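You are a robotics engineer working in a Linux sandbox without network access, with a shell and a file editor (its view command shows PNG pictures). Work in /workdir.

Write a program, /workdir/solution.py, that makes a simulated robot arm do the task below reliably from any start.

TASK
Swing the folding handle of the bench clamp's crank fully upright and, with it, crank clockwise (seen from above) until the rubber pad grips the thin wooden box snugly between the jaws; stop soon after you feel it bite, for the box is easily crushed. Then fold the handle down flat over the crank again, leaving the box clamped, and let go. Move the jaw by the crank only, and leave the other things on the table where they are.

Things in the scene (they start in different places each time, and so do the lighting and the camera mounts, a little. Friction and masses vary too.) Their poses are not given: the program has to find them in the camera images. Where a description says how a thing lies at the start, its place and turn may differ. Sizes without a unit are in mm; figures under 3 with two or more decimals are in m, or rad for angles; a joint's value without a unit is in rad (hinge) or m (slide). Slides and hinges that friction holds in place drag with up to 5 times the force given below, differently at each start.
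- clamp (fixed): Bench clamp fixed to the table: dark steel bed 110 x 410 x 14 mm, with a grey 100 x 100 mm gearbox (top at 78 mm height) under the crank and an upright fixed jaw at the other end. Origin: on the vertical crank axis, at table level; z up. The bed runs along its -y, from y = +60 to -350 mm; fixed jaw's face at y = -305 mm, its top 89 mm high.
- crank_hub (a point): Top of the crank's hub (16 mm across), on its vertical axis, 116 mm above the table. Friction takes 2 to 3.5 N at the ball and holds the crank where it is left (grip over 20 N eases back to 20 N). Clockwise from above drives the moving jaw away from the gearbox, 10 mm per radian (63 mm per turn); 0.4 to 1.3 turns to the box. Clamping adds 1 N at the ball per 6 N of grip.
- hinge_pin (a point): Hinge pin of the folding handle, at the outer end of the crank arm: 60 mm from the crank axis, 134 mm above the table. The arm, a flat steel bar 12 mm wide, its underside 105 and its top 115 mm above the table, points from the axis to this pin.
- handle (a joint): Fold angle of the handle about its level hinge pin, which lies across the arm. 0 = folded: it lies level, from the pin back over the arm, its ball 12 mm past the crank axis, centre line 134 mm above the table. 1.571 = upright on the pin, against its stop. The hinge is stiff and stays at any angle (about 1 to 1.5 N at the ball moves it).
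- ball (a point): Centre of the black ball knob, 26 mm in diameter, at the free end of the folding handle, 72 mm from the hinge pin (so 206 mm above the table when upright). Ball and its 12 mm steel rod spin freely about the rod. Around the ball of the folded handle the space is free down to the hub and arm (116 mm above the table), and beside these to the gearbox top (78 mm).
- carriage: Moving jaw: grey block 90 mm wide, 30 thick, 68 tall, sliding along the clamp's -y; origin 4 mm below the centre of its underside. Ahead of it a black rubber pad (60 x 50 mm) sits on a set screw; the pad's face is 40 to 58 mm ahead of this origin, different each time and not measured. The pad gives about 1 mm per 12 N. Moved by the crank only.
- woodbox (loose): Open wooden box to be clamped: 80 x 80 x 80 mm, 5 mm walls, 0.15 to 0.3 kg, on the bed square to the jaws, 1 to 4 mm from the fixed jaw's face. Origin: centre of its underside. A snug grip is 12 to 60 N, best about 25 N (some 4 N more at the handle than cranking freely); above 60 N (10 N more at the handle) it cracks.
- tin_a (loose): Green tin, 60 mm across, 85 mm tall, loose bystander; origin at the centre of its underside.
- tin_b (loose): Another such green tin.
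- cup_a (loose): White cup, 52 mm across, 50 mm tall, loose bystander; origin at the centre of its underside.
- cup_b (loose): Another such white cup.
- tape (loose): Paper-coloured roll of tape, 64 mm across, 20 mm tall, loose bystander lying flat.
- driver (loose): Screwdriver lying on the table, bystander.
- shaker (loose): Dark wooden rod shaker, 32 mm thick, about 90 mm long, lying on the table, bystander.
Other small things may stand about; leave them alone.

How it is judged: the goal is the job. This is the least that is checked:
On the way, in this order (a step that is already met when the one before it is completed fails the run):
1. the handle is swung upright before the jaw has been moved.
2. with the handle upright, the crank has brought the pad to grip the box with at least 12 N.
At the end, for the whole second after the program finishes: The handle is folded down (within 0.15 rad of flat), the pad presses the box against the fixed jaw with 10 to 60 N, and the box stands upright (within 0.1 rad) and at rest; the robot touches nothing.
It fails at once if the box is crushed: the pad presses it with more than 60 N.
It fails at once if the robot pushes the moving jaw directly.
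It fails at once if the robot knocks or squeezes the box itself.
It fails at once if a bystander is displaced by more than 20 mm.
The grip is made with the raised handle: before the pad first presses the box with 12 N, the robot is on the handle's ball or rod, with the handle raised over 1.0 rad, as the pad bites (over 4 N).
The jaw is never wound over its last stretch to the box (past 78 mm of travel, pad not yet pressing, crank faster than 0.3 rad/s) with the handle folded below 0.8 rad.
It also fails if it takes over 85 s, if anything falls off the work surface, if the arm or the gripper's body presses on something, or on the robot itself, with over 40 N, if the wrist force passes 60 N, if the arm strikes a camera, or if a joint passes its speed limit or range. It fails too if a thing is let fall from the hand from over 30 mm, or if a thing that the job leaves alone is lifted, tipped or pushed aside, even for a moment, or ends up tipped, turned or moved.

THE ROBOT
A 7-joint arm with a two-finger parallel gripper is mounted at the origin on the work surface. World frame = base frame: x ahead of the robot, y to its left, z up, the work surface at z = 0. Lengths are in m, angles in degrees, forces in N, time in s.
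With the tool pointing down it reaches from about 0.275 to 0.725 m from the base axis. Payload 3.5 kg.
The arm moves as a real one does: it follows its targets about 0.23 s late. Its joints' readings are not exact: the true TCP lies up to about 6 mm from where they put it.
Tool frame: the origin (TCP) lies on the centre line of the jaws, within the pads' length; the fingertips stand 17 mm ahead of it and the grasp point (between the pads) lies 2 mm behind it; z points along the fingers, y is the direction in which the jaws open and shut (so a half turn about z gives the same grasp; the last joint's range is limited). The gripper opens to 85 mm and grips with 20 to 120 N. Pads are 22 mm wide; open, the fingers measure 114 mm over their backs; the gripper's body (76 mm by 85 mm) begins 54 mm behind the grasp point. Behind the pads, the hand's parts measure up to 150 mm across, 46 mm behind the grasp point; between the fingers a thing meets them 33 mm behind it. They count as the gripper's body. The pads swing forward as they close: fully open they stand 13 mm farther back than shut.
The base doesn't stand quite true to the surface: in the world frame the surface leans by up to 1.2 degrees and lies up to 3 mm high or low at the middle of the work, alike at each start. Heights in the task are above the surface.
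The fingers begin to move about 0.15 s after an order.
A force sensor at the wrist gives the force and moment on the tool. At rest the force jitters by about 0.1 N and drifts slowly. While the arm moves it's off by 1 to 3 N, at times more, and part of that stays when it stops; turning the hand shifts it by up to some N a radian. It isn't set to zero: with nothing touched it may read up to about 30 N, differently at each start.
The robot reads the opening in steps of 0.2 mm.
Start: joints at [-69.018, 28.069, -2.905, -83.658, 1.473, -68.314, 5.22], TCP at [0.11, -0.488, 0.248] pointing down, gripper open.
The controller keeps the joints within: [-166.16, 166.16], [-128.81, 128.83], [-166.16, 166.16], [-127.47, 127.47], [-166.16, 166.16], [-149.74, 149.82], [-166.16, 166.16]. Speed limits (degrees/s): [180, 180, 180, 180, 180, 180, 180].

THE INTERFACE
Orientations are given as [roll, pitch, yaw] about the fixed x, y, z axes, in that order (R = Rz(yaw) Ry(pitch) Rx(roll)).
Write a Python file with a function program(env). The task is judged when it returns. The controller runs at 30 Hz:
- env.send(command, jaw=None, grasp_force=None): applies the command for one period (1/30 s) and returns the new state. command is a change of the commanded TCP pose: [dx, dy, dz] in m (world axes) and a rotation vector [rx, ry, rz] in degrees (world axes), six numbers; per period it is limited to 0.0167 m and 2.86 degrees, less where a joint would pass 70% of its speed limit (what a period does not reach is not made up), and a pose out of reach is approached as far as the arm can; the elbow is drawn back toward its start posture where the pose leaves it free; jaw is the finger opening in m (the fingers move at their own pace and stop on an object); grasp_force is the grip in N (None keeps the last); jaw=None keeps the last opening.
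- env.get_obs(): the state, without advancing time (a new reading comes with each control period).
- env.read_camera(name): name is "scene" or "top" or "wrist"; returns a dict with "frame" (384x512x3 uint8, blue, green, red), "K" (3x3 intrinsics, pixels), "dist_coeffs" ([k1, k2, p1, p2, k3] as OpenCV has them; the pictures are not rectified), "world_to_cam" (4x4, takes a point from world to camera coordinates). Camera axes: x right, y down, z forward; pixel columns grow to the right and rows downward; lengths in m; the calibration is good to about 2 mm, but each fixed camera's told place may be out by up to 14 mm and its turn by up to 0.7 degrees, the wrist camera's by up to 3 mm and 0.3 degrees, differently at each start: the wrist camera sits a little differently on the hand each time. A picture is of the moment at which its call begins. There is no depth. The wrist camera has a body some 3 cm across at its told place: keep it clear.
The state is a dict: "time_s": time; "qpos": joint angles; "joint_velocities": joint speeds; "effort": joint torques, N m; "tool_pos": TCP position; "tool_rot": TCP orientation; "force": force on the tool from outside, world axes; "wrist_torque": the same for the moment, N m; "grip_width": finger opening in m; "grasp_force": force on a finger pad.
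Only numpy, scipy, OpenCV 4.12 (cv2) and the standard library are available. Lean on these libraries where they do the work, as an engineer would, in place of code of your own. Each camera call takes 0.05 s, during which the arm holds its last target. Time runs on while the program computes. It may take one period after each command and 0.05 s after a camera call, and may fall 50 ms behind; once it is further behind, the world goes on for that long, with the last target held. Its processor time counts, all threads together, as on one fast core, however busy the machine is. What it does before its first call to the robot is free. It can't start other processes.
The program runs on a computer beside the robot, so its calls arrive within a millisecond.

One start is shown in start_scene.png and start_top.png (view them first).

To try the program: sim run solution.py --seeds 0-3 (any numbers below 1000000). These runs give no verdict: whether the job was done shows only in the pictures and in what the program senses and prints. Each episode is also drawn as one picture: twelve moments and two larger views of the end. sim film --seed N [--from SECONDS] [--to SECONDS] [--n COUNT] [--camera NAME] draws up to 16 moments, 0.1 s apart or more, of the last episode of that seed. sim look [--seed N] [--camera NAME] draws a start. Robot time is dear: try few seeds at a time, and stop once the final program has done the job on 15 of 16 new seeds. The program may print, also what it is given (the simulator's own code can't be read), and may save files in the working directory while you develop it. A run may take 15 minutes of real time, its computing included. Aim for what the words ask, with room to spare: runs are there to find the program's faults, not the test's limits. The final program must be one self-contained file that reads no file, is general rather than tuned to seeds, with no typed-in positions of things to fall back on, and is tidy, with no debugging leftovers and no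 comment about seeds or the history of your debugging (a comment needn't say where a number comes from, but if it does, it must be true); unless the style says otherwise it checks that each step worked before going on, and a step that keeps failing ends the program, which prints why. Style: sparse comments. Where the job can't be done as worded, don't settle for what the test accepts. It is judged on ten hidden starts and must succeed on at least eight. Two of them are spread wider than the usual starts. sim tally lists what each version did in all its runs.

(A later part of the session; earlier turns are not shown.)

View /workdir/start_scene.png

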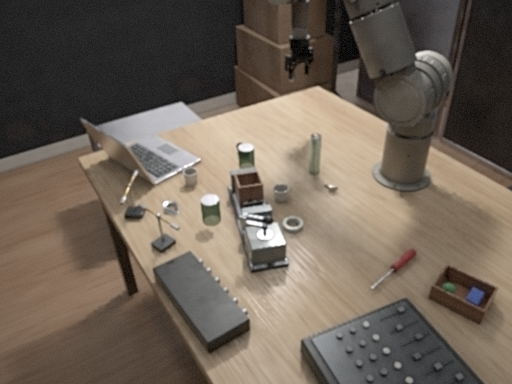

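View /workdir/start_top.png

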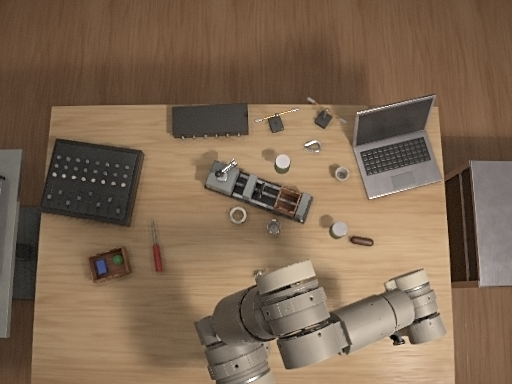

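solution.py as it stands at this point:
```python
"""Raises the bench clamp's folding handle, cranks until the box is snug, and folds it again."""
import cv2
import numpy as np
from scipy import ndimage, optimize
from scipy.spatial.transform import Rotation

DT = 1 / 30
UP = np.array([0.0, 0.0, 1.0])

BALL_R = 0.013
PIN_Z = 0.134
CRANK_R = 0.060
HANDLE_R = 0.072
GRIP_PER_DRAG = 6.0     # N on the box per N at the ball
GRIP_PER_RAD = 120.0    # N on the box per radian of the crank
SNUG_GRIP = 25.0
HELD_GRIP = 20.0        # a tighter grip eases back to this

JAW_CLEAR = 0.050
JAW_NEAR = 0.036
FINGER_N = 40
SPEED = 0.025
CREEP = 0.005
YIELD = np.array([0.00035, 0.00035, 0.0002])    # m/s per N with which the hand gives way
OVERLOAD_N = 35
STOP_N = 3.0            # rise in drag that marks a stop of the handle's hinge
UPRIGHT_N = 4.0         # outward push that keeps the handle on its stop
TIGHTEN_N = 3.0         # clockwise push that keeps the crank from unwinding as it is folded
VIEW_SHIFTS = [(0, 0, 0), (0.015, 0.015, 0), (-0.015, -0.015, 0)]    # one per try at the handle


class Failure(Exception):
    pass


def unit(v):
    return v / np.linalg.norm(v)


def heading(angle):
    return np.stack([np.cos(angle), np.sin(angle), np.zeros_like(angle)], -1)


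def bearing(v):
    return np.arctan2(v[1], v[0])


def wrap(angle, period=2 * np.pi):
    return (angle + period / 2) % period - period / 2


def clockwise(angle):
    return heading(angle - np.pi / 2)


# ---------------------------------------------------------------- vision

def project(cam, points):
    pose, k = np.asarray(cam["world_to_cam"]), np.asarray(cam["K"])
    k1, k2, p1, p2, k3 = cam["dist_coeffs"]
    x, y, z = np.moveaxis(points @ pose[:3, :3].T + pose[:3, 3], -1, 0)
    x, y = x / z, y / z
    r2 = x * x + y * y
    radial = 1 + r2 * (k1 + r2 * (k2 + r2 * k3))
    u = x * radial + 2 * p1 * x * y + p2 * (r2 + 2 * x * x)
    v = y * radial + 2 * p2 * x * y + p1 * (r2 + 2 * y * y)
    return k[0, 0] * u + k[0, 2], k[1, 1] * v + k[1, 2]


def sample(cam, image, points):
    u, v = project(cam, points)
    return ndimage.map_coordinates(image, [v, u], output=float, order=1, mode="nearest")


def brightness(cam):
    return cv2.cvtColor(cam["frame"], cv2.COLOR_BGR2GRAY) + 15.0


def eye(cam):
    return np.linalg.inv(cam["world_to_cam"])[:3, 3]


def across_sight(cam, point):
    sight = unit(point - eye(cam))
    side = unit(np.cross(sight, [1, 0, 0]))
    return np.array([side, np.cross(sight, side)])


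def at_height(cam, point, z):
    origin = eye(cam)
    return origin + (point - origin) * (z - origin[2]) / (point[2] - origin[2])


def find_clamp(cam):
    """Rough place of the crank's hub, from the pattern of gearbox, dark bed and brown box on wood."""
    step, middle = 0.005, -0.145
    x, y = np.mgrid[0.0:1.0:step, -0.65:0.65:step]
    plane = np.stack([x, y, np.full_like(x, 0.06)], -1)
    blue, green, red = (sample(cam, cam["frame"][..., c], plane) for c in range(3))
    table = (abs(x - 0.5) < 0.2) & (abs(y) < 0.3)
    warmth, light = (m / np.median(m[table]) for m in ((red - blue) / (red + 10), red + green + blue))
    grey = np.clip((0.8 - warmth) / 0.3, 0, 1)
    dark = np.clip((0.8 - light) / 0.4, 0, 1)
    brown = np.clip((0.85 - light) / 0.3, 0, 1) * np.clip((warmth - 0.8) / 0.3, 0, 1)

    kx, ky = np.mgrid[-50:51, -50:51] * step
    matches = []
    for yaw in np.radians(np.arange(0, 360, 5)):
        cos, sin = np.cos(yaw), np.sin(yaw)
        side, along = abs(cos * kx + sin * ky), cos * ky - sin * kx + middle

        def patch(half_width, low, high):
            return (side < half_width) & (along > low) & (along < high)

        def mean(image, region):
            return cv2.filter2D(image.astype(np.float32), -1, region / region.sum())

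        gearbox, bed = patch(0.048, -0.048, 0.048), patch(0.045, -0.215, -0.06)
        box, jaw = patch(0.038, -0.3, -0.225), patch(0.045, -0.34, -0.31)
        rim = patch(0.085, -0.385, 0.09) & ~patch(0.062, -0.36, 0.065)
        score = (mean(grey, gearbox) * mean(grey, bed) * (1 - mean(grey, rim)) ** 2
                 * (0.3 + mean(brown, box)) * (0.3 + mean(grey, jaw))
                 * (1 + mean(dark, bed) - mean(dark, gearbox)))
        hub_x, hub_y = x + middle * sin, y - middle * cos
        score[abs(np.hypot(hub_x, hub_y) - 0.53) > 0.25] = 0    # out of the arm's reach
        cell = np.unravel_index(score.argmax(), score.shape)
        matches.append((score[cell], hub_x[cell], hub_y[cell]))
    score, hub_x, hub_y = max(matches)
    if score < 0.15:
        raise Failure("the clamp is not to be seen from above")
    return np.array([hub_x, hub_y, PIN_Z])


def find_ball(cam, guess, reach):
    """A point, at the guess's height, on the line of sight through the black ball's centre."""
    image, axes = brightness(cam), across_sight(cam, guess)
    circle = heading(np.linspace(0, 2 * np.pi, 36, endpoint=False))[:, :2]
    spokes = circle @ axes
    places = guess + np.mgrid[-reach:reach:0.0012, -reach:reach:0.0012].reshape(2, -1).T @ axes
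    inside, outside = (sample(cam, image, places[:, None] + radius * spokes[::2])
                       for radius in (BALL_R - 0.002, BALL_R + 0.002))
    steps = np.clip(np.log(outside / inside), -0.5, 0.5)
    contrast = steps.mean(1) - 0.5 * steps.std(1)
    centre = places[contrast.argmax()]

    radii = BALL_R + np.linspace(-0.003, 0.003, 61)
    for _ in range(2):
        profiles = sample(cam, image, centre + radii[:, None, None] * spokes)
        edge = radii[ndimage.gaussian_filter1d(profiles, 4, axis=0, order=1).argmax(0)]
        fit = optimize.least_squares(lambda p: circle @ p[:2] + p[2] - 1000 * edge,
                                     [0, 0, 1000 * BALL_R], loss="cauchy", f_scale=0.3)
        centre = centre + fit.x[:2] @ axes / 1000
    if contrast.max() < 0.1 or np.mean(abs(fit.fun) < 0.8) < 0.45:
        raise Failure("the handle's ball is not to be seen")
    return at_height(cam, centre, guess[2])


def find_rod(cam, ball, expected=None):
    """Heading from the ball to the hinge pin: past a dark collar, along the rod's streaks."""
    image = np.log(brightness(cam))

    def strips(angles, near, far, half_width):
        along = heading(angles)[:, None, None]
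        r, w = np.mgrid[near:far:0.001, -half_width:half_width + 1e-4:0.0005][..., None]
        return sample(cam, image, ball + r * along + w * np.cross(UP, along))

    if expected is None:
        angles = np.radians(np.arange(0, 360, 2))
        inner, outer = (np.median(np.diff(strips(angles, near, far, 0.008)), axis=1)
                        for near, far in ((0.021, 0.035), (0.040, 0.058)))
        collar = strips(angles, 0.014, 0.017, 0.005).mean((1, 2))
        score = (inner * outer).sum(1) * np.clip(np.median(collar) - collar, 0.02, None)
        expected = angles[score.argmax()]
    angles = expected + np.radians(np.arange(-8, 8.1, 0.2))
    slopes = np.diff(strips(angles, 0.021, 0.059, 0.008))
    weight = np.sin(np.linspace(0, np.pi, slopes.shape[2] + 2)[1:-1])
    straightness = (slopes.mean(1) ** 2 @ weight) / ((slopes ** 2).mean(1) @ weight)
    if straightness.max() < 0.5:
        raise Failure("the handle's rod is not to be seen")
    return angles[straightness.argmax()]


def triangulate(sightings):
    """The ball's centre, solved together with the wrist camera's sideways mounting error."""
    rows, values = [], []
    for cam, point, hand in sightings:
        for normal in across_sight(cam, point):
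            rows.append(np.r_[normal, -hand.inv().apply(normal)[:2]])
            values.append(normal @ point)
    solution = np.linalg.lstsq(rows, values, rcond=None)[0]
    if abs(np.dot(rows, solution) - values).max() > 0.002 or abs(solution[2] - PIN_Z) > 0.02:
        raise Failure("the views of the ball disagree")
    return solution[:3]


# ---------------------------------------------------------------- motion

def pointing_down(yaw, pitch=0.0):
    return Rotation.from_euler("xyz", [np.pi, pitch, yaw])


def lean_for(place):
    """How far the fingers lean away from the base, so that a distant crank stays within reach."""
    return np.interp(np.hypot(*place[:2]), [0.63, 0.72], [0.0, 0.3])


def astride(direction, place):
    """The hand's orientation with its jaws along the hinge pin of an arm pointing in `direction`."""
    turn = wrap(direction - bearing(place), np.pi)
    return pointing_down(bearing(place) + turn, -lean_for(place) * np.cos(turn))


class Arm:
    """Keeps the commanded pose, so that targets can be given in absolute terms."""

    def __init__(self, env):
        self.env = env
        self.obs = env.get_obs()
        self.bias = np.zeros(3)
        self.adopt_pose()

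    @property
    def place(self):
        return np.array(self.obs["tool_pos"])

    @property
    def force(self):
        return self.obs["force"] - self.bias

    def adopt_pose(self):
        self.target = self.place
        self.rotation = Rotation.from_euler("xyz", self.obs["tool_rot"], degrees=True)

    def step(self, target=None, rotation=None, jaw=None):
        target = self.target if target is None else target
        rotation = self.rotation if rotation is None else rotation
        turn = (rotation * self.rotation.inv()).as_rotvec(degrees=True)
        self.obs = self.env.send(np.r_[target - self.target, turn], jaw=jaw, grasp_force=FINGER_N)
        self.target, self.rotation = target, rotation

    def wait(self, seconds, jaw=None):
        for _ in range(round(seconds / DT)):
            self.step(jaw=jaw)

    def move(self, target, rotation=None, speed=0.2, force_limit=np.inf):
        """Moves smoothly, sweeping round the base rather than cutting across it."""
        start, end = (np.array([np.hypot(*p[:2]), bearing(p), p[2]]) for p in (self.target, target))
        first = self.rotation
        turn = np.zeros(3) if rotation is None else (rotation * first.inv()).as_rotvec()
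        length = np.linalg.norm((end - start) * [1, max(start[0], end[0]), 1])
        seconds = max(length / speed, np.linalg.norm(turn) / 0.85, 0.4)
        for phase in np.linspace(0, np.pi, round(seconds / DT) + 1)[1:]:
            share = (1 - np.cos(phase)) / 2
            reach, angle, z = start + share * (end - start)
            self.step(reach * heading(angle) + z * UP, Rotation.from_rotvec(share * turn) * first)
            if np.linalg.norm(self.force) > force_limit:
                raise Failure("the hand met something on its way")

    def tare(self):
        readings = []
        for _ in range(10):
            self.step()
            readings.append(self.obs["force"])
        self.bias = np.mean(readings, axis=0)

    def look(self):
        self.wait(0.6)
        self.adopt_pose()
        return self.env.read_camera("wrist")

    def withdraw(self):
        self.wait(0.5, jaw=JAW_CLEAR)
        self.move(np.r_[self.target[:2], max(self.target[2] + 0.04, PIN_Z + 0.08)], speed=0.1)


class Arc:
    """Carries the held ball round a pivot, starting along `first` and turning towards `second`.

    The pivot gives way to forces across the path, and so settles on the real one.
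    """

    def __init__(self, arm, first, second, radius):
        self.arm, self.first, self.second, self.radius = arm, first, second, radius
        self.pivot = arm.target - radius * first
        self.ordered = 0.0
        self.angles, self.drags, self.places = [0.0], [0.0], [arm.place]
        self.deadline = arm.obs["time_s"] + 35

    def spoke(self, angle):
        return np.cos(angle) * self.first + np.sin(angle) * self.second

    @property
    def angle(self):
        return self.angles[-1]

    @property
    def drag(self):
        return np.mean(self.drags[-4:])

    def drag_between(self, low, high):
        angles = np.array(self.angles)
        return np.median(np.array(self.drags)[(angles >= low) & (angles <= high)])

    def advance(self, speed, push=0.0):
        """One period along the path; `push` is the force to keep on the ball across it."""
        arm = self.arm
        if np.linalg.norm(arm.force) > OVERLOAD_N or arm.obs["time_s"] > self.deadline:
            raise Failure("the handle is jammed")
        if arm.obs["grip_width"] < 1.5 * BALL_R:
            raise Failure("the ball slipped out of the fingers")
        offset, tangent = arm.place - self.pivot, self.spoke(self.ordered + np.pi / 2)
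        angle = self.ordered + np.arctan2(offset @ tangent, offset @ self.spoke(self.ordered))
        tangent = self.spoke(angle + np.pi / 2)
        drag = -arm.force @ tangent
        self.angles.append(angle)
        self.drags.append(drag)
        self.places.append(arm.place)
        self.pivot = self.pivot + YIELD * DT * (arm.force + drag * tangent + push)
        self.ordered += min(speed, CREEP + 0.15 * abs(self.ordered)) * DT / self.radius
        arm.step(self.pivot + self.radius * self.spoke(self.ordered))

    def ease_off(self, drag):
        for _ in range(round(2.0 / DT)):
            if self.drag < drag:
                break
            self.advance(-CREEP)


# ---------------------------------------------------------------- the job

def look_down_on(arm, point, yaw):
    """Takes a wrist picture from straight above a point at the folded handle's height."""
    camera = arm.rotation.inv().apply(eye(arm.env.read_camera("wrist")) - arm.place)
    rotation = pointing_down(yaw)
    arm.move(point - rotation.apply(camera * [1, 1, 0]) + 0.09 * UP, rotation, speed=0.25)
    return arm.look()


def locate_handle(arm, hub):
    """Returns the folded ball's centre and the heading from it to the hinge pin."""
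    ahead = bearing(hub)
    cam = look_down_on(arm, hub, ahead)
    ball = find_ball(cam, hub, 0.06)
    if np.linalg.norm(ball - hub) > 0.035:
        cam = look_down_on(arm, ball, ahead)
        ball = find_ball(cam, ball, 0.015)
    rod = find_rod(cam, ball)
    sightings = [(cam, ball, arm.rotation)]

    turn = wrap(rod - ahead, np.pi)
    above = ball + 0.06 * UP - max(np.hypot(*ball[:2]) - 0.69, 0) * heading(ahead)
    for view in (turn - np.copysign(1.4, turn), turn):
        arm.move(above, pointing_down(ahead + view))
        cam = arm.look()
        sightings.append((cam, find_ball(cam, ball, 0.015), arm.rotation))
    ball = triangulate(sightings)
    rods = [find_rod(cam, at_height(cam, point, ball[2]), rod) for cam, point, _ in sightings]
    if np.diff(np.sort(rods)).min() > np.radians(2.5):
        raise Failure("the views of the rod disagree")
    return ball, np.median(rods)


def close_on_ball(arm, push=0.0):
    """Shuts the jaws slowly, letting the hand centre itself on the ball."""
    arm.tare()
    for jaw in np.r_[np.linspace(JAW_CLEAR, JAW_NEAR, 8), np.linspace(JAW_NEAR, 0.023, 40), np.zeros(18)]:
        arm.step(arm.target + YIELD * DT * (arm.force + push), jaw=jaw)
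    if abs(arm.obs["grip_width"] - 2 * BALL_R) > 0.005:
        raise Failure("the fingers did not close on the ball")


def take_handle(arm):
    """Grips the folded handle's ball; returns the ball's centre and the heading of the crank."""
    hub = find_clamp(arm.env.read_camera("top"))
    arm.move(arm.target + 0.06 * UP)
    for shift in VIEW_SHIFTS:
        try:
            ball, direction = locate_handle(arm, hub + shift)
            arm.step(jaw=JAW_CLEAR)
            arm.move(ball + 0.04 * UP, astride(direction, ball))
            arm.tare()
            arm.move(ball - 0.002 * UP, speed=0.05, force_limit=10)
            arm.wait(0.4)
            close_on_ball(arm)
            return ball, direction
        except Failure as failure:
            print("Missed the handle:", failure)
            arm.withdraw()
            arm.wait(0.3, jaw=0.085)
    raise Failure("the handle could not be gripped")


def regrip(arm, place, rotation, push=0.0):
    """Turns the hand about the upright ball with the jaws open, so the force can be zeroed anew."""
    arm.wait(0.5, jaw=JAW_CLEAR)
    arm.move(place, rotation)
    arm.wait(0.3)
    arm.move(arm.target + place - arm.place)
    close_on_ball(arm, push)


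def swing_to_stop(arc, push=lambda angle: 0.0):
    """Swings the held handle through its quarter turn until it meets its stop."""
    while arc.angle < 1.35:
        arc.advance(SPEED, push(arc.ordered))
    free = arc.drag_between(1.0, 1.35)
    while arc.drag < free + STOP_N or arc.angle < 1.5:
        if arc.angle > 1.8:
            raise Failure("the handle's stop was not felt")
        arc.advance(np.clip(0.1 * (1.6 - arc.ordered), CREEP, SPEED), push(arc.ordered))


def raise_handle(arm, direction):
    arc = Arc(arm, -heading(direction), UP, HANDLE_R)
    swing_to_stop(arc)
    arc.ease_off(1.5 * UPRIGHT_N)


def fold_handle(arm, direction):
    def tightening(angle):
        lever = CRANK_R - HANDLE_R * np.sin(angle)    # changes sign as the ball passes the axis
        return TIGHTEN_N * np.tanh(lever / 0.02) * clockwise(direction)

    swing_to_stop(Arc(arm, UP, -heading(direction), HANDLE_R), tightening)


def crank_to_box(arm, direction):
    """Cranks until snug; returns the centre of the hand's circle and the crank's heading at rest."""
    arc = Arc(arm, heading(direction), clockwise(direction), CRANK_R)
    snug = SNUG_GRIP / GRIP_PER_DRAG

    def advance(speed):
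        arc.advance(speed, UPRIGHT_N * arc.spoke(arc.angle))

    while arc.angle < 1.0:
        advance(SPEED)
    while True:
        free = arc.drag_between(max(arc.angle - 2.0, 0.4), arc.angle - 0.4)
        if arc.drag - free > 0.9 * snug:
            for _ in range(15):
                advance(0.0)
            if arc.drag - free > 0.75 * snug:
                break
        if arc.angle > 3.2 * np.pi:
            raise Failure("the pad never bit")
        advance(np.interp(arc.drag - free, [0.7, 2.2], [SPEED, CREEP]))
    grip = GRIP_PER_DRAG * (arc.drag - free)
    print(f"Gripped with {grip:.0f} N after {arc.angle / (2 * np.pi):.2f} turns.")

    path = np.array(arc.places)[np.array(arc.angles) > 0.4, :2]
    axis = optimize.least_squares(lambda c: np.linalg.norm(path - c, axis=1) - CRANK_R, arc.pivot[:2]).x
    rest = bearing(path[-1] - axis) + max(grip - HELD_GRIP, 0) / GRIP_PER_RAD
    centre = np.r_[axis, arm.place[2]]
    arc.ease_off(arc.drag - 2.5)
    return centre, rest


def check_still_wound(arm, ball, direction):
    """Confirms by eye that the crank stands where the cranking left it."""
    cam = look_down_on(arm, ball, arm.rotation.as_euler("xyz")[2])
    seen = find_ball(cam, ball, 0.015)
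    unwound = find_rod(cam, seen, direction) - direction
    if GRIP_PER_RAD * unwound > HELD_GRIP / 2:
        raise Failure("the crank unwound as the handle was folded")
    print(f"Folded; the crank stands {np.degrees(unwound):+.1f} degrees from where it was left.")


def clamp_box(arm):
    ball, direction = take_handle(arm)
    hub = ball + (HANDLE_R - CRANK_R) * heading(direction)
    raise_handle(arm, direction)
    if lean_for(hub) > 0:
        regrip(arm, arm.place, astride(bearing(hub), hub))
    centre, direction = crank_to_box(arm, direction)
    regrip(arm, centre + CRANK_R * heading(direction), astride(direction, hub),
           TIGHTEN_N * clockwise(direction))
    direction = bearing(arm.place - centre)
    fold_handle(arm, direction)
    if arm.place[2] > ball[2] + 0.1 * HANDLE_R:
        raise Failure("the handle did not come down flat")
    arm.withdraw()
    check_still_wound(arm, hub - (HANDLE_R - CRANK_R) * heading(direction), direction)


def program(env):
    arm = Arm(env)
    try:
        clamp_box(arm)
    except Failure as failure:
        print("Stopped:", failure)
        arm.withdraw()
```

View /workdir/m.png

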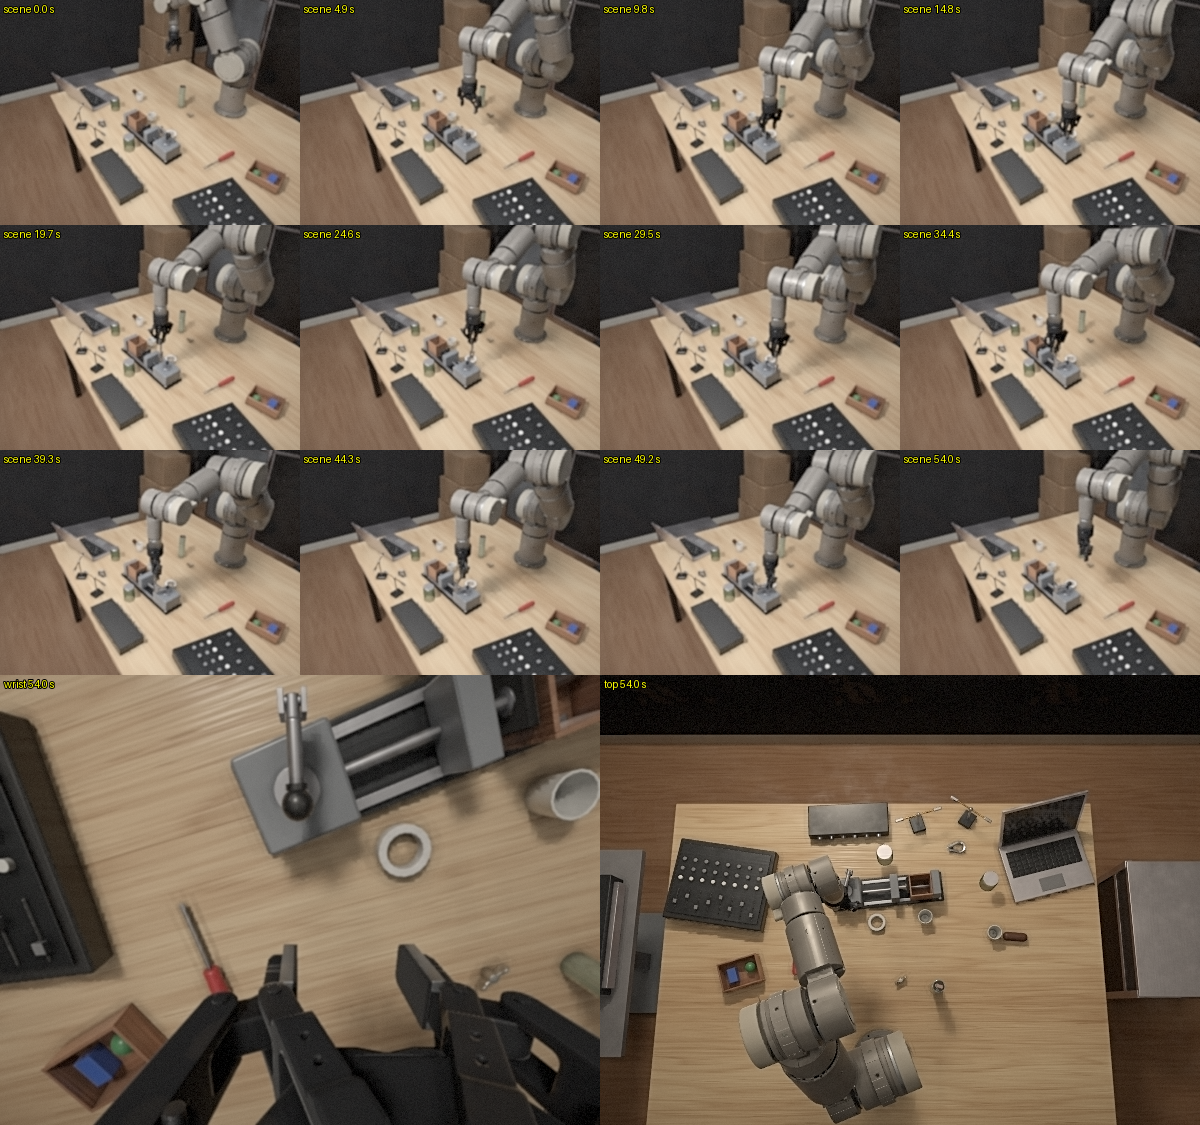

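```bash
cd /workdir; sim run dev.py --seeds 204 | tee out.txt; python3 - <<'E'
import pickle,re,cv2,numpy as np,solution as S
from scipy import ndimage
n=re.search(r'd/r_\d+.pkl',open('out.txt').read()).group(); d=pickle.load(open(n,'rb'))
F=[l for l in d['log'] if 'fold_handle' in l['stack']]; g=F[-1]['tool_pos']+[0,0,.002]; cam=d['cams'][-2][1]
src=open('solution.py').read().replace("    if contrast.max() <","    print(contrast.max(),fit.x,fit.fun.round(1),centre-guess)\n    if 0 and contrast.max() <"); G={};exec(src,G); b=G['find_ball'](cam,g,.015)
u,v=S.project(cam,b); cv2.imwrite('m.png',cv2.resize(cam['frame'][int(v)-45:int(v)+45,int(u)-45:int(u)+45],None,fx=8,fy=8,interpolation=cv2.INTER_CUBIC))
E
```

View /workdir/m.png

```text
seed 204: ran (54.13 s, 1.39 s of it while the program computed)
  peaks (forces smoothed over 0.04 s; joint_speed as a share of its limit): {'wrist_N': 12.32, 'joint_speed': 0.4}
  printed:
    Gripped with 25 N after 0.80 turns.
    Stopped: the handle's ball is not to be seen
    d/r_45882.pkl
seed 204 drawn, picture: /workdir/pics/film_28_204.png
1 run
0.36337293660023107 [-0.28101212  0.10895291 11.87890699] [-1.  -0.4  0.2  0.5  0.4  0.6  0.9  0.3 -0.3 -0.  -0.2 -0.1  0.  -0.3
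 -0.1 -0.2  0.3  0.1  0.1  0.3  0.1  0.1 -0.1 -0.1  0.  -3.3 -3.8  0.4
 -3.8 -3.7 -0.1 -2.8 -0.4  0.4 -0.  -0.6] [6.30772214e-04 3.57714021e-04 1.93272569e-06]
```

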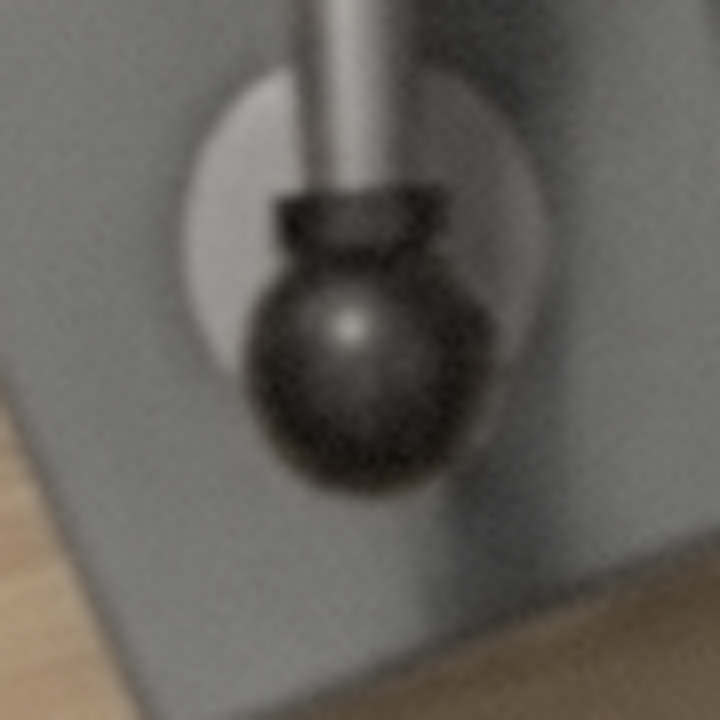

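```bash
cd /workdir; cat > rob.py <<'E'
import pickle,glob,cv2,numpy as np
src=open('solution.py').read().replace("    if contrast.max() <","    LOG.append(np.mean(abs(fit.fun)<.8))\n    if 0 and contrast.max() <"); G={'LOG':[]};exec(src,G)
rng=np.random.default_rng(0); allw=[]
for f in sorted(glob.glob('d/r_*')):
    d=pickle.load(open(f,'rb')); R=[l for l in d['log'] if 'close_on_ball' in l['stack']]; F=[l for l in d['log'] if 'fold_handle' in l['stack']]
    V=[(c,R[0]['tool_pos']) for n,c,o in d['cams'][2:] if o['time_s']<R[0]['time_s']]
    if F: V.append(([c for n,c,o in d['cams'] if o['time_s']>F[-1]['time_s']][1],F[-1]['tool_pos']))
    print(f[4:-4],end=' ')
    for cam,g in V:
        G['LOG'].clear(); B=np.array([G['at_height'](cam,G['find_ball'](cam,g+[0,0,.002]+rng.uniform(-1,1,3)*[.004,.004,.008],.015),g[2]) for _ in range(25)])
        print('%.2f/%.2fmm'%(min(G['LOG']),1000*np.linalg.norm(B-np.median(B,0),axis=1).max()),end='  ')
    print()
E
python3 rob.py; python3 - <<'E'
s=open('solution.py').read()
a=s.index("    for _ in range(2):\n        profiles"); b=s.index("        centre = centre + fit.x")
s=s[:a]+'''    for loss in ("soft_l1", "cauchy", "cauchy"):
        profiles = sample(cam, image, centre + radii[:, None, None] * spokes)
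        edge = 1000 * radii[ndimage.gaussian_filter1d(profiles, 4, axis=0, order=1).argmax(0)]
        fit = optimize.least_squares(lambda p: circle @ p[:2] + p[2] - edge,
                                     [0, 0, np.median(edge)], loss=loss, f_scale=0.3)
'''+s[b:]
s=s.replace("radii = BALL_R + np.linspace(-0.003, 0.003, 61)","radii = BALL_R + np.linspace(-0.004, 0.003, 71)")
open('solution.py','w').write(s)
E
echo; python3 rob.py
```

```text
40835 0.78/0.03mm  0.78/0.05mm  0.86/0.10mm  0.83/0.07mm  0.69/0.06mm  0.75/0.09mm  
41906 0.89/0.05mm  0.50/3.10mm  0.75/0.12mm  0.53/2.35mm  
45882 0.81/0.05mm  0.47/3.68mm  0.64/0.07mm  
40835 0.81/0.05mm  0.78/0.04mm  0.83/0.06mm  0.83/0.06mm  0.69/0.04mm  0.83/0.08mm  
41906 
Traceback (most recent call last):
  File "/workdir/rob.py", line 10, in <module>
    G['LOG'].clear(); B=np.array([G['at_height'](cam,G['find_ball'](cam,g+[0,0,.002]+rng.uniform(-1,1,3)*[.004,.004,.008],.015),g[2]) for _ in range(25)])
                                                     ~~~~~~~~~~~~~~^^^^^^^^^^^^^^^^^^^^^^^^^^^^^^^^^^^^^^^^^^^^^^^^^^^^^^^^^^^^
  File "<string>", line 155, in find_ball
Failure: the handle's ball is not to be seen
Traceback (most recent call last):
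  File "/workdir/rob.py", line 10, in <module>
    G['LOG'].clear(); B=np.array([G['at_height'](cam,G['find_ball'](cam,g+[0,0,.002]+rng.uniform(-1,1,3)*[.004,.004,.008],.015),g[2]) for _ in range(25)])
                                                     ~~~~~~~~~~~~~~^^^^^^^^^^^^^^^^^^^^^^^^^^^^^^^^^^^^^^^^^^^^^^^^^^^^^^^^^^^^
  File "<string>", line 155, in find_ball
Failure: the handle's ball is not to be seen
```

```bash
cd /workdir; python3 - <<'E'
s=open('solution.py').read()
a=s.index("    radii = BALL_R + np.linspace"); b=s.index("def find_rod")
s=s[:a]+'''    # Each spoke votes for the circles that cross it where it brightens most.
    radii, pitch = np.linspace(BALL_R - 0.005, BALL_R + 0.004, 91, retstep=True)
    profiles = sample(cam, image, centre + radii[:, None, None] * spokes)
    slopes = ndimage.gaussian_filter1d(profiles, 4, axis=0, order=1)
    votes = slopes / np.maximum(slopes.max(0), 0.3 * np.median(slopes.max(0)))
    shifts = np.mgrid[-0.002:0.002:0.00015, -0.002:0.002:0.00015].reshape(2, -1).T
    crossings = (shifts @ circle.T)[:, None] + (BALL_R + np.linspace(-0.0018, 0.0008, 14))[:, None]
    rows = np.round((crossings - radii[0]) / pitch).astype(int)
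    support = votes[rows, np.arange(len(circle))].mean(2).max(1)
    if contrast.max() < 0.1 or support.max() < 0.45:
        raise Failure("the handle's ball is not to be seen")
    return at_height(cam, centre + shifts[support.argmax()] @ axes, guess[2])


'''+s[b:]
open('solution.py','w').write(s)
E
sed -i 's/LOG.append(np.mean(abs(fit.fun)<.8))\\n    if 0 and/LOG.append(support.max())\\n    if/' rob.py; python3 rob.py
python3 - <<'E'
import pickle,glob,numpy as np,solution as S,time
from scipy.spatial.transform import Rotation
for f in sorted(glob.glob('d/r_*')):
    d=pickle.load(open(f,'rb')); R=[l for l in d['log'] if 'close_on_ball' in l['stack']]; g=R[0]['tool_pos']
    V=[(c,o) for n,c,o in d['cams'][1:] if o['time_s']<R[0]['time_s']][-3:]
    t=time.time();s=[(c,S.find_ball(c,g+[.03,-.02,0],.06),Rotation.from_euler('xyz',o['tool_rot'],degrees=True)) for c,o in V]
    b=S.triangulate(s); print(f,((b-R[75 if len(R)>75 else -1]['tool_pos'])*1000).round(1),np.degrees([S.find_rod(c,S.at_height(c,p,b[2])) for c,p,_ in s]).round(1),round(time.time()-t,2))
E
```

```text
40835 0.65/0.74mm  0.71/0.61mm  0.73/0.66mm  0.77/0.18mm  0.70/0.51mm  0.75/0.47mm  
41906 0.82/0.32mm  0.56/2.77mm  0.80/0.20mm  0.72/0.68mm  
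45882 0.83/0.21mm  0.55/3.27mm  0.53/1.11mm  0.58/0.79mm  
58192 0.75/0.23mm  0.55/1.03mm  0.50/1.63mm  0.64/0.90mm  
67182 0.75/0.16mm  0.83/0.16mm  0.55/1.43mm  0.74/0.42mm  
68689 0.87/0.17mm  0.61/0.89mm  0.68/1.36mm  0.79/0.48mm  
69473 0.79/0.19mm  0.86/0.17mm  0.59/2.27mm  0.73/0.72mm  
69700 0.55/3.31mm  0.58/1.61mm  
80737 0.77/0.37mm  0.53/3.04mm  0.57/1.52mm  
86831 0.88/0.24mm  0.59/3.78mm  0.64/1.82mm  0.84/0.17mm  
93691 0.82/0.16mm  0.56/2.56mm  0.54/1.74mm  0.90/0.17mm  
93695 0.87/0.17mm  0.57/2.56mm  0.63/0.53mm  0.76/0.66mm  
97944 0.88/0.17mm  0.58/2.66mm  0.60/1.17mm  
d/r_40835.pkl [-0.5  0.6  2. ] [156.2 155.6 156.6] 0.22
d/r_41906.pkl [-0.4  0.3  1.5] [299.2 298.8 298.2] 0.21
d/r_45882.pkl [-1.2  0.2  2.7] [268.4 267.8 269. ] 0.21
d/r_58192.pkl [ 1.  -1.3  2. ] [294.2 293.8 292.8] 0.22
d/r_67182.pkl [-1.1  0.6  2.1] [147.4 147.  148. ] 0.21
d/r_68689.pkl [-0.5  0.3  1.7] [210.8 211.4 210.4] 0.21
d/r_69473.pkl [-0.   0.2  1.5] [183.2 184.4 184.2] 0.2
d/r_69700.pkl [-42.6  17.4 -72.7] [183.  184.2 184.4] 0.22
d/r_80737.pkl [-0.6  0.   1.5] [160.2 159.8 160.8] 0.21
d/r_86831.pkl [0.7 0.4 2.8] [283.4 283.6 283.8] 0.2
d/r_93691.pkl [-2.8 -0.6  5.1] [217.4 216.4 216.4] 0.22
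d/r_93695.pkl [-0.5  0.3  0.7] [233.2 233.4 233.4] 0.21
d/r_97944.pkl [-2.6 -0.4  5.8] [190.6 190.8 190.8] 0.22
```

```bash
cd /workdir; python3 - <<'E'
import pickle,glob,numpy as np,solution as S,cv2
rng=np.random.default_rng(0);T=[]
for f in (41906,45882,80737,86831,93691,97944):
    d=pickle.load(open(f'd/r_{f}.pkl','rb')); R=[l for l in d['log'] if 'close_on_ball' in l['stack']]; g=R[0]['tool_pos']+[0,0,.002]
    col=[]
    for c in [c for n,c,o in d['cams'][1:] if o['time_s']<R[0]['time_s']][-2:]:
        u,v=map(int,S.project(c,g)); im=cv2.resize(c['frame'][v-30:v+30,u-30:u+30],None,fx=5,fy=5,interpolation=cv2.INTER_CUBIC); im=(255*(im/255)**.7).astype(np.uint8)
        for _ in range(20):
            b=S.find_ball(c,g+rng.uniform(-1,1,3)*[.004,.004,.008],.015); x,y=S.project(c,b); cv2.circle(im,(int((x-u+30.5)*5),int((y-v+30.5)*5)),1,(0,255,0),-1)
        col.append(im)
    T.append(np.vstack(col))
cv2.imwrite('m.png',np.hstack(T))
E
```

View /workdir/m.png

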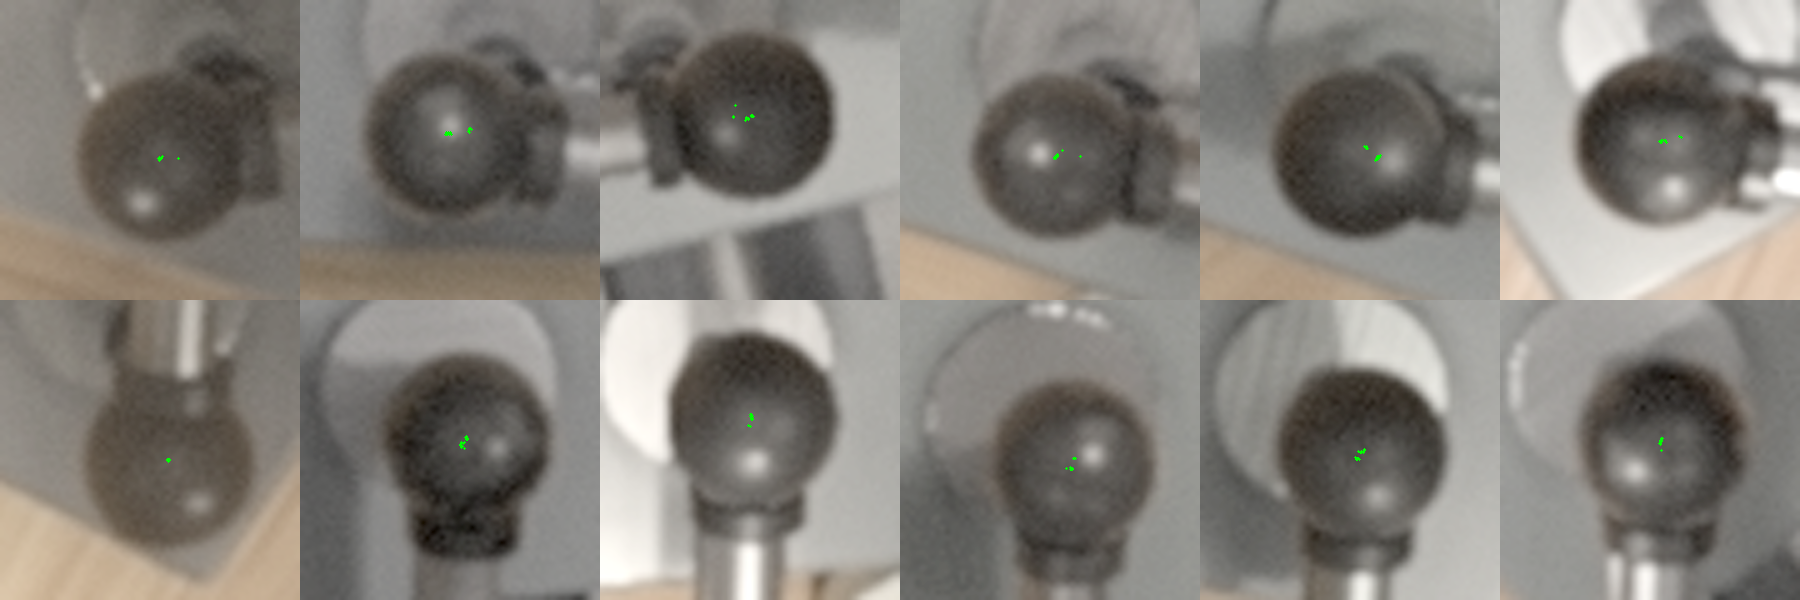

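```bash
cd /workdir; python3 - <<'E'
s=open('solution.py').read()
a=s.index("    # Each spoke votes"); b=s.index("def find_rod")
s=s[:a]+'''    # Each spoke votes for the circles that cross it where it brightens most.
    radii, pitch = np.linspace(BALL_R - 0.009, BALL_R + 0.008, 171, retstep=True)
    sizes = BALL_R + np.linspace(-0.0016, 0.0004, 9)
    for span in (0.0048, 0.001):
        profiles = sample(cam, image, centre + radii[:, None, None] * spokes)
        slopes = ndimage.gaussian_filter1d(profiles, 4, axis=0, order=1)
        peaks = slopes[abs(radii - BALL_R) < span + 0.002].max(0)
        votes = np.maximum(slopes, 0) / np.maximum(peaks, np.median(peaks))
        shifts = np.mgrid[-span:span:25j, -span:span:25j].reshape(2, -1).T
        rows = np.round(((shifts @ circle.T)[:, None] + sizes[:, None] - radii[0]) / pitch).astype(int)
        support = votes[rows, np.arange(len(circle))].mean(2).max(1)
        centre = centre + shifts[support.argmax()] @ axes
    if contrast.max() < 0.1 or support.max() < 0.35:
        raise Failure("the handle's ball is not to be seen")
    return at_height(cam, centre, guess[2])


'''+s[b:]
open('solution.py','w').write(s)
E
python3 rob.py
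cat > tri.py <<'E'
import pickle,glob,numpy as np,solution as S,time
from scipy.spatial.transform import Rotation
for f in sorted(glob.glob('d/r_*')):
    d=pickle.load(open(f,'rb')); R=[l for l in d['log'] if 'close_on_ball' in l['stack']]; g=R[0]['tool_pos']
    V=[(c,o) for n,c,o in d['cams'][1:] if o['time_s']<R[0]['time_s']][-3:]
    t=time.time();s=[(c,S.find_ball(c,g+[.03,-.02,0],.06),Rotation.from_euler('xyz',o['tool_rot'],degrees=True)) for c,o in V]
    b=S.triangulate(s); print(f,((b-R[66]['tool_pos'])*1000).round(1),np.degrees([S.find_rod(c,S.at_height(c,p,b[2])) for c,p,_ in s]).round(1),round(time.time()-t,2))
E
python3 tri.py
```

```text
40835 0.77/0.12mm  0.77/0.20mm  0.76/0.14mm  0.71/0.10mm  0.71/0.14mm  0.76/0.14mm  
41906 0.83/0.10mm  0.76/0.15mm  0.77/0.15mm  0.79/0.16mm  
45882 0.78/0.14mm  0.71/0.15mm  0.69/0.13mm  0.69/0.14mm  
58192 0.70/0.16mm  0.56/3.07mm  0.69/0.21mm  0.78/0.12mm  
67182 0.70/0.17mm  0.69/0.13mm  0.69/0.29mm  0.78/0.28mm  
68689 0.78/0.16mm  0.67/0.16mm  0.72/0.19mm  0.76/0.14mm  
69473 0.71/0.20mm  0.78/0.15mm  0.68/0.13mm  0.79/0.12mm  
69700 0.73/0.15mm  0.66/0.36mm  
80737 0.79/0.17mm  0.68/0.15mm  0.71/0.22mm  
86831 0.81/0.17mm  0.72/0.18mm  0.71/0.16mm  0.76/0.16mm  
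93691 0.78/0.11mm  0.70/0.28mm  0.71/0.18mm  0.82/0.16mm  
93695 0.72/0.11mm  0.69/0.24mm  0.74/0.16mm  0.79/0.14mm  
97944 0.81/0.12mm  0.66/0.22mm  0.73/0.15mm  
d/r_40835.pkl [-0.4  0.4  1.6] [156.2 155.6 156.8] 0.22
d/r_41906.pkl [-0.3  0.5  1.7] [299.  298.8 298. ] 0.21
d/r_45882.pkl [ 0.5  1.3 -1.4] [268.4 268.8 268.8] 0.19
d/r_58192.pkl [ 0.1  0.9 -1.1] [294.  294.6 293. ] 0.2
d/r_67182.pkl [-0.7  0.2  0.9] [147.4 147.  148.2] 0.19
d/r_68689.pkl [-0.1  0.3  1.7] [210.8 211.2 210.4] 0.2
d/r_69473.pkl [-0.1  0.4  1.8] [183.2 184.4 184.2] 0.18
d/r_69700.pkl [0.  0.2 1.1] [183.2 282.8 184.4] 0.19
d/r_80737.pkl [-0.5  0.   1.1] [160.2 159.8 160.8] 0.21
d/r_86831.pkl [-0.4  1.1  2.3] [283.4 283.8 283.8] 0.19
d/r_93691.pkl [0.1 0.2 1.8] [217.2 216.4 216.2] 0.2
d/r_93695.pkl [1.5 1.5 0. ] [233.4 233.6 233.2] 0.2
d/r_97944.pkl [-0.1  0.2  2. ] [190.6 191.  190.6] 0.2
```

```bash
cd /workdir; sed -i 's/for span in (0.0048, 0.001):/for span in (0.0048, 0.0048, 0.001):/' solution.py; python3 rob.py
```

```text
40835 0.77/0.17mm  0.76/0.20mm  0.75/0.14mm  0.71/0.12mm  0.71/0.14mm  0.76/0.13mm  
41906 0.83/0.09mm  0.76/0.15mm  0.77/0.16mm  0.79/0.17mm  
45882 0.78/0.14mm  0.72/0.15mm  0.69/0.17mm  0.68/0.14mm  
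58192 0.70/0.12mm  0.70/0.13mm  0.69/0.21mm  0.78/0.13mm  
67182 0.70/0.16mm  0.69/0.13mm  0.68/0.29mm  0.78/0.23mm  
68689 0.78/0.16mm  0.67/0.16mm  0.72/0.17mm  0.76/0.15mm  
69473 0.71/0.19mm  0.78/0.15mm  0.68/0.18mm  0.79/0.13mm  
69700 0.73/0.15mm  0.66/0.16mm  
80737 0.79/0.18mm  0.68/0.15mm  0.71/0.17mm  
86831 0.81/0.18mm  0.72/0.17mm  0.71/0.16mm  0.75/0.13mm  
93691 0.78/0.15mm  0.68/0.22mm  0.70/0.14mm  0.81/0.14mm  
93695 0.72/0.11mm  0.70/0.32mm  0.74/0.16mm  0.78/0.11mm  
97944 0.81/0.12mm  0.66/0.23mm  0.73/0.14mm
```

```bash
cd /workdir; sim run solution.py --seeds 300-307 | grep -v -e drawn -e printed
```

```text
seed 300: ran (51.43 s, 1.24 s of it while the program computed)
  peaks (forces smoothed over 0.04 s; joint_speed as a share of its limit): {'wrist_N': 10.78, 'joint_speed': 0.4}
    Gripped with 24 N after 0.90 turns.
    Folded; the crank stands +1.6 degrees from where it was left.
seed 301: ran (52.19 s, 1.24 s of it while the program computed)
  peaks (forces smoothed over 0.04 s; joint_speed as a share of its limit): {'wrist_N': 12.5, 'joint_speed': 0.4}
    Gripped with 25 N after 0.80 turns.
    Folded; the crank stands +1.6 degrees from where it was left.
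seed 302: ran (52.04 s, 1.29 s of it while the program computed)
  peaks (forces smoothed over 0.04 s; joint_speed as a share of its limit): {'wrist_N': 12.54, 'joint_speed': 0.39}
    Gripped with 24 N after 0.77 turns.
    Folded; the crank stands +2.0 degrees from where it was left.
seed 303: ran (53.49 s, 1.27 s of it while the program computed)
  peaks (forces smoothed over 0.04 s; joint_speed as a share of its limit): {'wrist_N': 13.98, 'joint_speed': 0.38}
    Gripped with 26 N after 1.04 turns.
    Folded; the crank stands +1.6 degrees from where it was left.
seed 304: ran (53.23 s, 1.22 s of it while the program computed)
  peaks (forces smoothed over 0.04 s; joint_speed as a share of its limit): {'wrist_N': 10.55, 'joint_speed': 0.39}
    Gripped with 24 N after 0.88 turns.
    Folded; the crank stands +2.0 degrees from where it was left.
seed 305: ran (54.67 s, 1.25 s of it while the program computed)
  peaks (forces smoothed over 0.04 s; joint_speed as a share of its limit): {'wrist_N': 12.3, 'joint_speed': 0.39}
    Gripped with 25 N after 0.88 turns.
    Folded; the crank stands +1.2 degrees from where it was left.
seed 306: ran (55.93 s, 1.21 s of it while the program computed)
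  peaks (forces smoothed over 0.04 s; joint_speed as a share of its limit): {'wrist_N': 13.45, 'joint_speed': 0.37}
    Gripped with 24 N after 1.13 turns.
    Folded; the crank stands +2.8 degrees from where it was left.
seed 307: ran (54.83 s, 1.24 s of it while the program computed)
  peaks (forces smoothed over 0.04 s; joint_speed as a share of its limit): {'wrist_N': 12.6, 'joint_speed': 0.37}
    Gripped with 24 N after 1.07 turns.
    Folded; the crank stands +2.2 degrees from where it was left.
8 run
```

```bash
cd /workdir; sim run solution.py --seeds 308-315 | grep -v -e drawn -e printed; python3 - <<'E'
import glob,cv2,numpy as np
I=[cv2.imread(sorted(glob.glob(f'pics/film_*_{s}.png'))[-1]) for s in range(300,316)]
T=[np.hstack([cv2.resize(i[675:,:600],(300,225)),cv2.resize(i[780:980,780:1047],(300,225))]) for i in I]
cv2.imwrite('m.png',np.vstack([np.hstack(T[i:i+3]+[np.zeros_like(T[0])]*(3-len(T[i:i+3]))) for i in range(0,16,3)]))
E
sim tally
```

View /workdir/m.png

```text
seed 308: ran (53.61 s, 1.23 s of it while the program computed)
  peaks (forces smoothed over 0.04 s; joint_speed as a share of its limit): {'wrist_N': 12.79, 'joint_speed': 0.39}
    Gripped with 24 N after 0.82 turns.
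    Folded; the crank stands +2.0 degrees from where it was left.
seed 309: ran (45.44 s, 1.23 s of it while the program computed)
  peaks (forces smoothed over 0.04 s; joint_speed as a share of its limit): {'wrist_N': 11.0, 'joint_speed': 0.37}
    Gripped with 25 N after 0.52 turns.
    Folded; the crank stands +1.8 degrees from where it was left.
seed 310: ran (47.33 s, 1.27 s of it while the program computed)
  peaks (forces smoothed over 0.04 s; joint_speed as a share of its limit): {'wrist_N': 12.48, 'joint_speed': 0.37}
    Gripped with 24 N after 0.54 turns.
    Folded; the crank stands +2.4 degrees from where it was left.
seed 311: ran (54.4 s, 1.22 s of it while the program computed)
  peaks (forces smoothed over 0.04 s; joint_speed as a share of its limit): {'wrist_N': 12.79, 'joint_speed': 0.39}
    Gripped with 25 N after 0.91 turns.
    Folded; the crank stands +1.2 degrees from where it was left.
seed 312: ran (53.63 s, 1.32 s of it while the program computed)
  peaks (forces smoothed over 0.04 s; joint_speed as a share of its limit): {'wrist_N': 11.62, 'joint_speed': 0.39}
    Gripped with 24 N after 0.82 turns.
    Folded; the crank stands +2.8 degrees from where it was left.
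seed 313: ran (51.76 s, 1.27 s of it while the program computed)
  peaks (forces smoothed over 0.04 s; joint_speed as a share of its limit): {'wrist_N': 10.91, 'joint_speed': 0.39}
    Gripped with 24 N after 0.77 turns.
    Folded; the crank stands +3.0 degrees from where it was left.
seed 314: ran (58.28 s, 1.29 s of it while the program computed)
  peaks (forces smoothed over 0.04 s; joint_speed as a share of its limit): {'wrist_N': 10.87, 'joint_speed': 0.39}
    Gripped with 25 N after 0.95 turns.
    Folded; the crank stands +1.6 degrees from where it was left.
seed 315: ran (49.23 s, 1.32 s of it while the program computed)
  peaks (forces smoothed over 0.04 s; joint_speed as a share of its limit): {'wrist_N': 10.63, 'joint_speed': 0.4}
    Gripped with 24 N after 0.65 turns.
    Folded; the crank stands +2.0 degrees from where it was left.
8 run
version 1, probe.py: 1 runs, on seeds 0; peak wrist force 0 N, highest fall 0 mm, largest shift of a thing to be left alone 0 mm
version 2, probe.py: 3 runs, on seeds 0-2; peak wrist force 1 N, highest fall 0 mm, largest shift of a thing to be left alone 0 mm
version 3, dev.py: 1 runs, on seeds 1; peak wrist force 14 N, highest fall 0 mm, largest shift of a thing to be left alone 0 mm
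version 4, dev.py: 3 runs, on seeds 0,2,33; peak wrist force 12 N, highest fall 0 mm, largest shift of a thing to be left alone 0 mm
version 5, dev.py: 2 runs, on seeds 2,33; peak wrist force 15 N, highest fall 0 mm, largest shift of a thing to be left alone 0 mm
version 6, dev.py: 2 runs, on seeds 1-2; peak wrist force 12 N, highest fall 0 mm, largest shift of a thing to be left alone 0 mm
version 7, dev.py: 5 runs, on seeds 100-104; peak wrist force 13 N, highest fall 0 mm, largest shift of a thing to be left alone 0 mm
version 8, dev.py: 3 runs, on seeds 34,41,204; peak wrist force 14 N, highest fall 0 mm, largest shift of a thing to be left alone 0 mm
version 9, solution.py: 8 runs, on seeds 200-207; peak wrist force 13 N, highest fall 0 mm, largest shift of a thing to be left alone 0 mm
version 10, solution.py as it stands: 16 runs, on seeds 300-315; peak wrist force 14 N, highest fall 0 mm, largest shift of a thing to be left alone 0 mm
```

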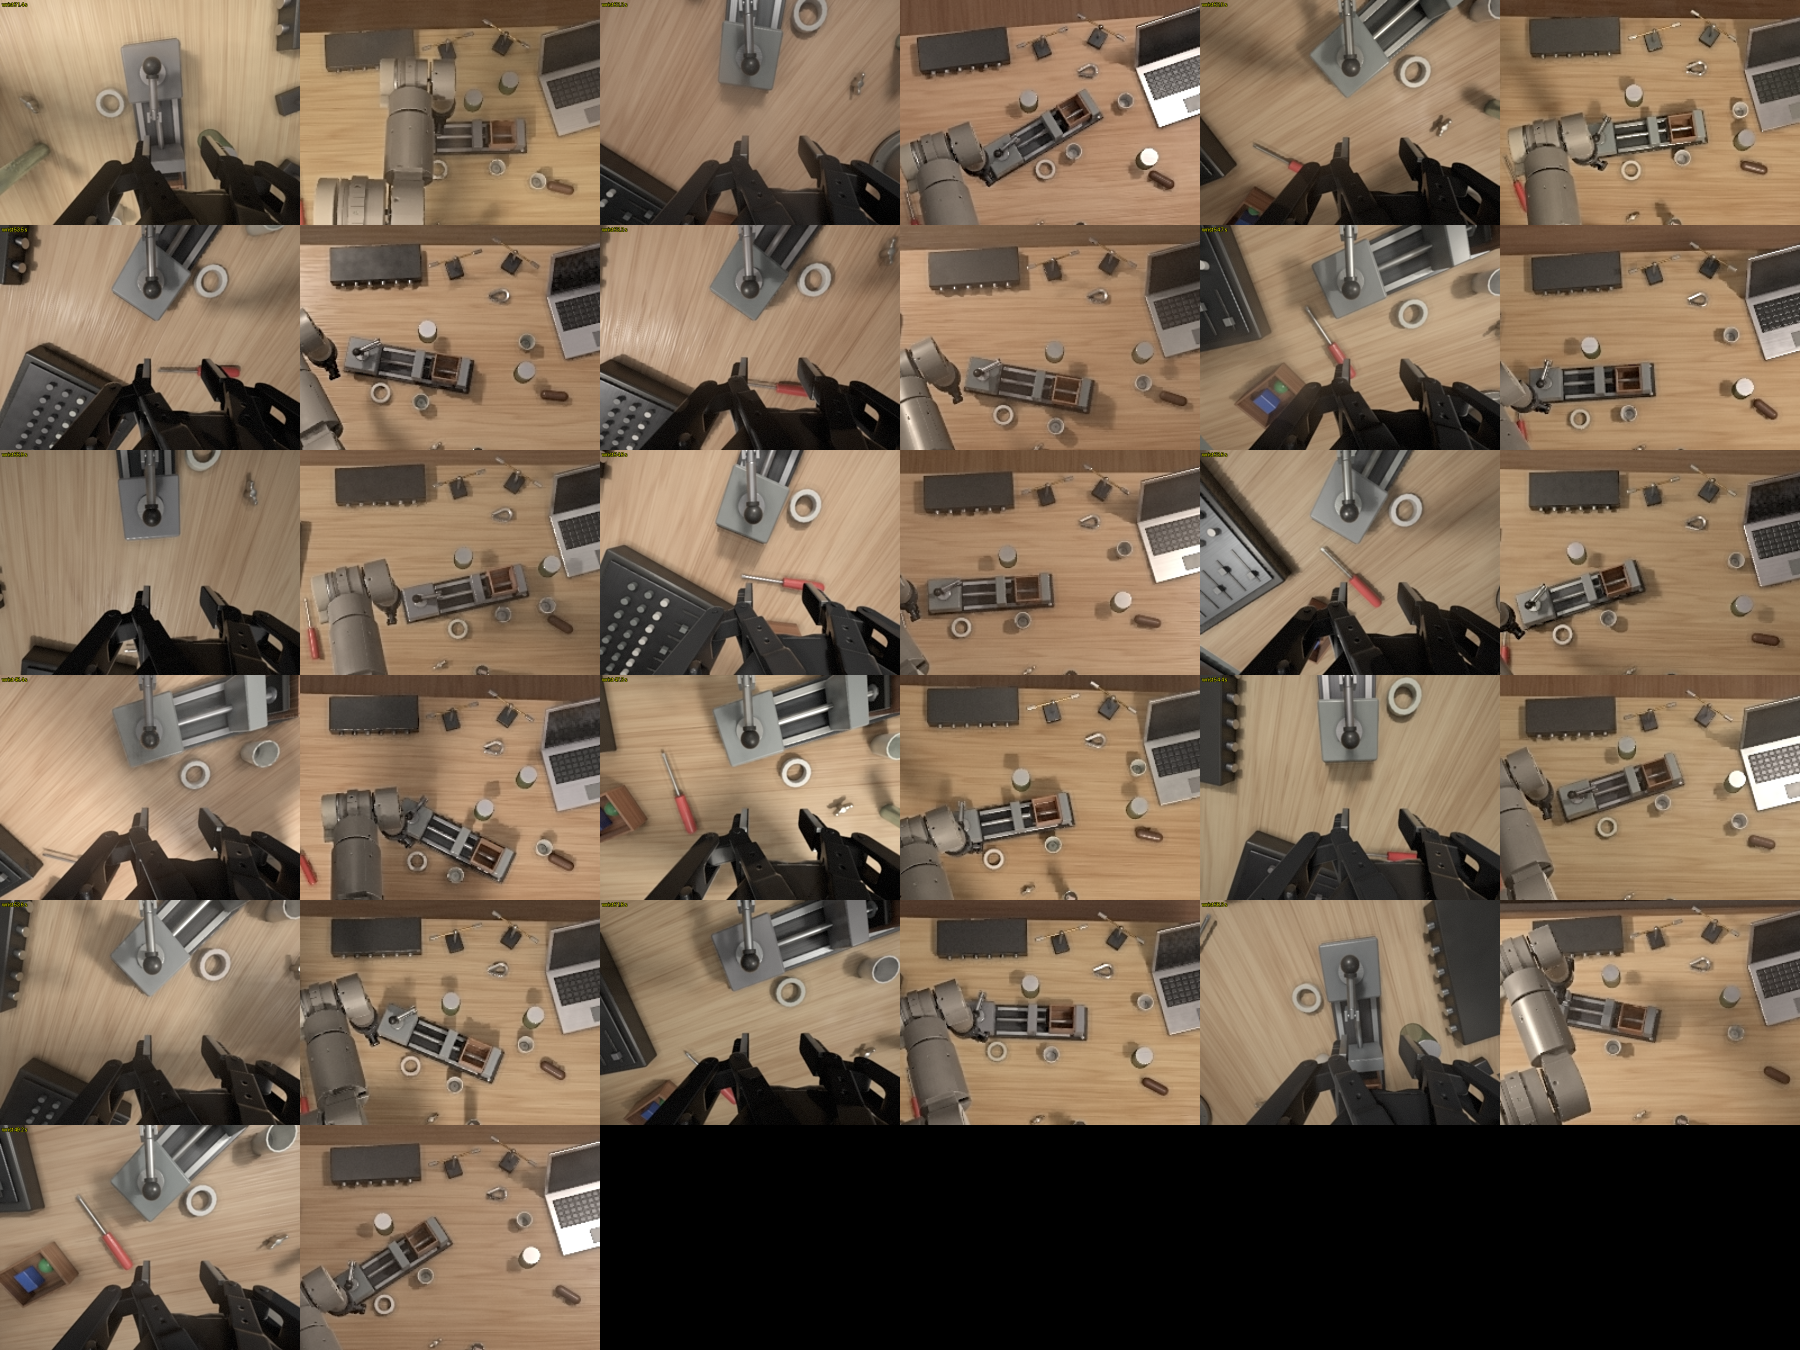

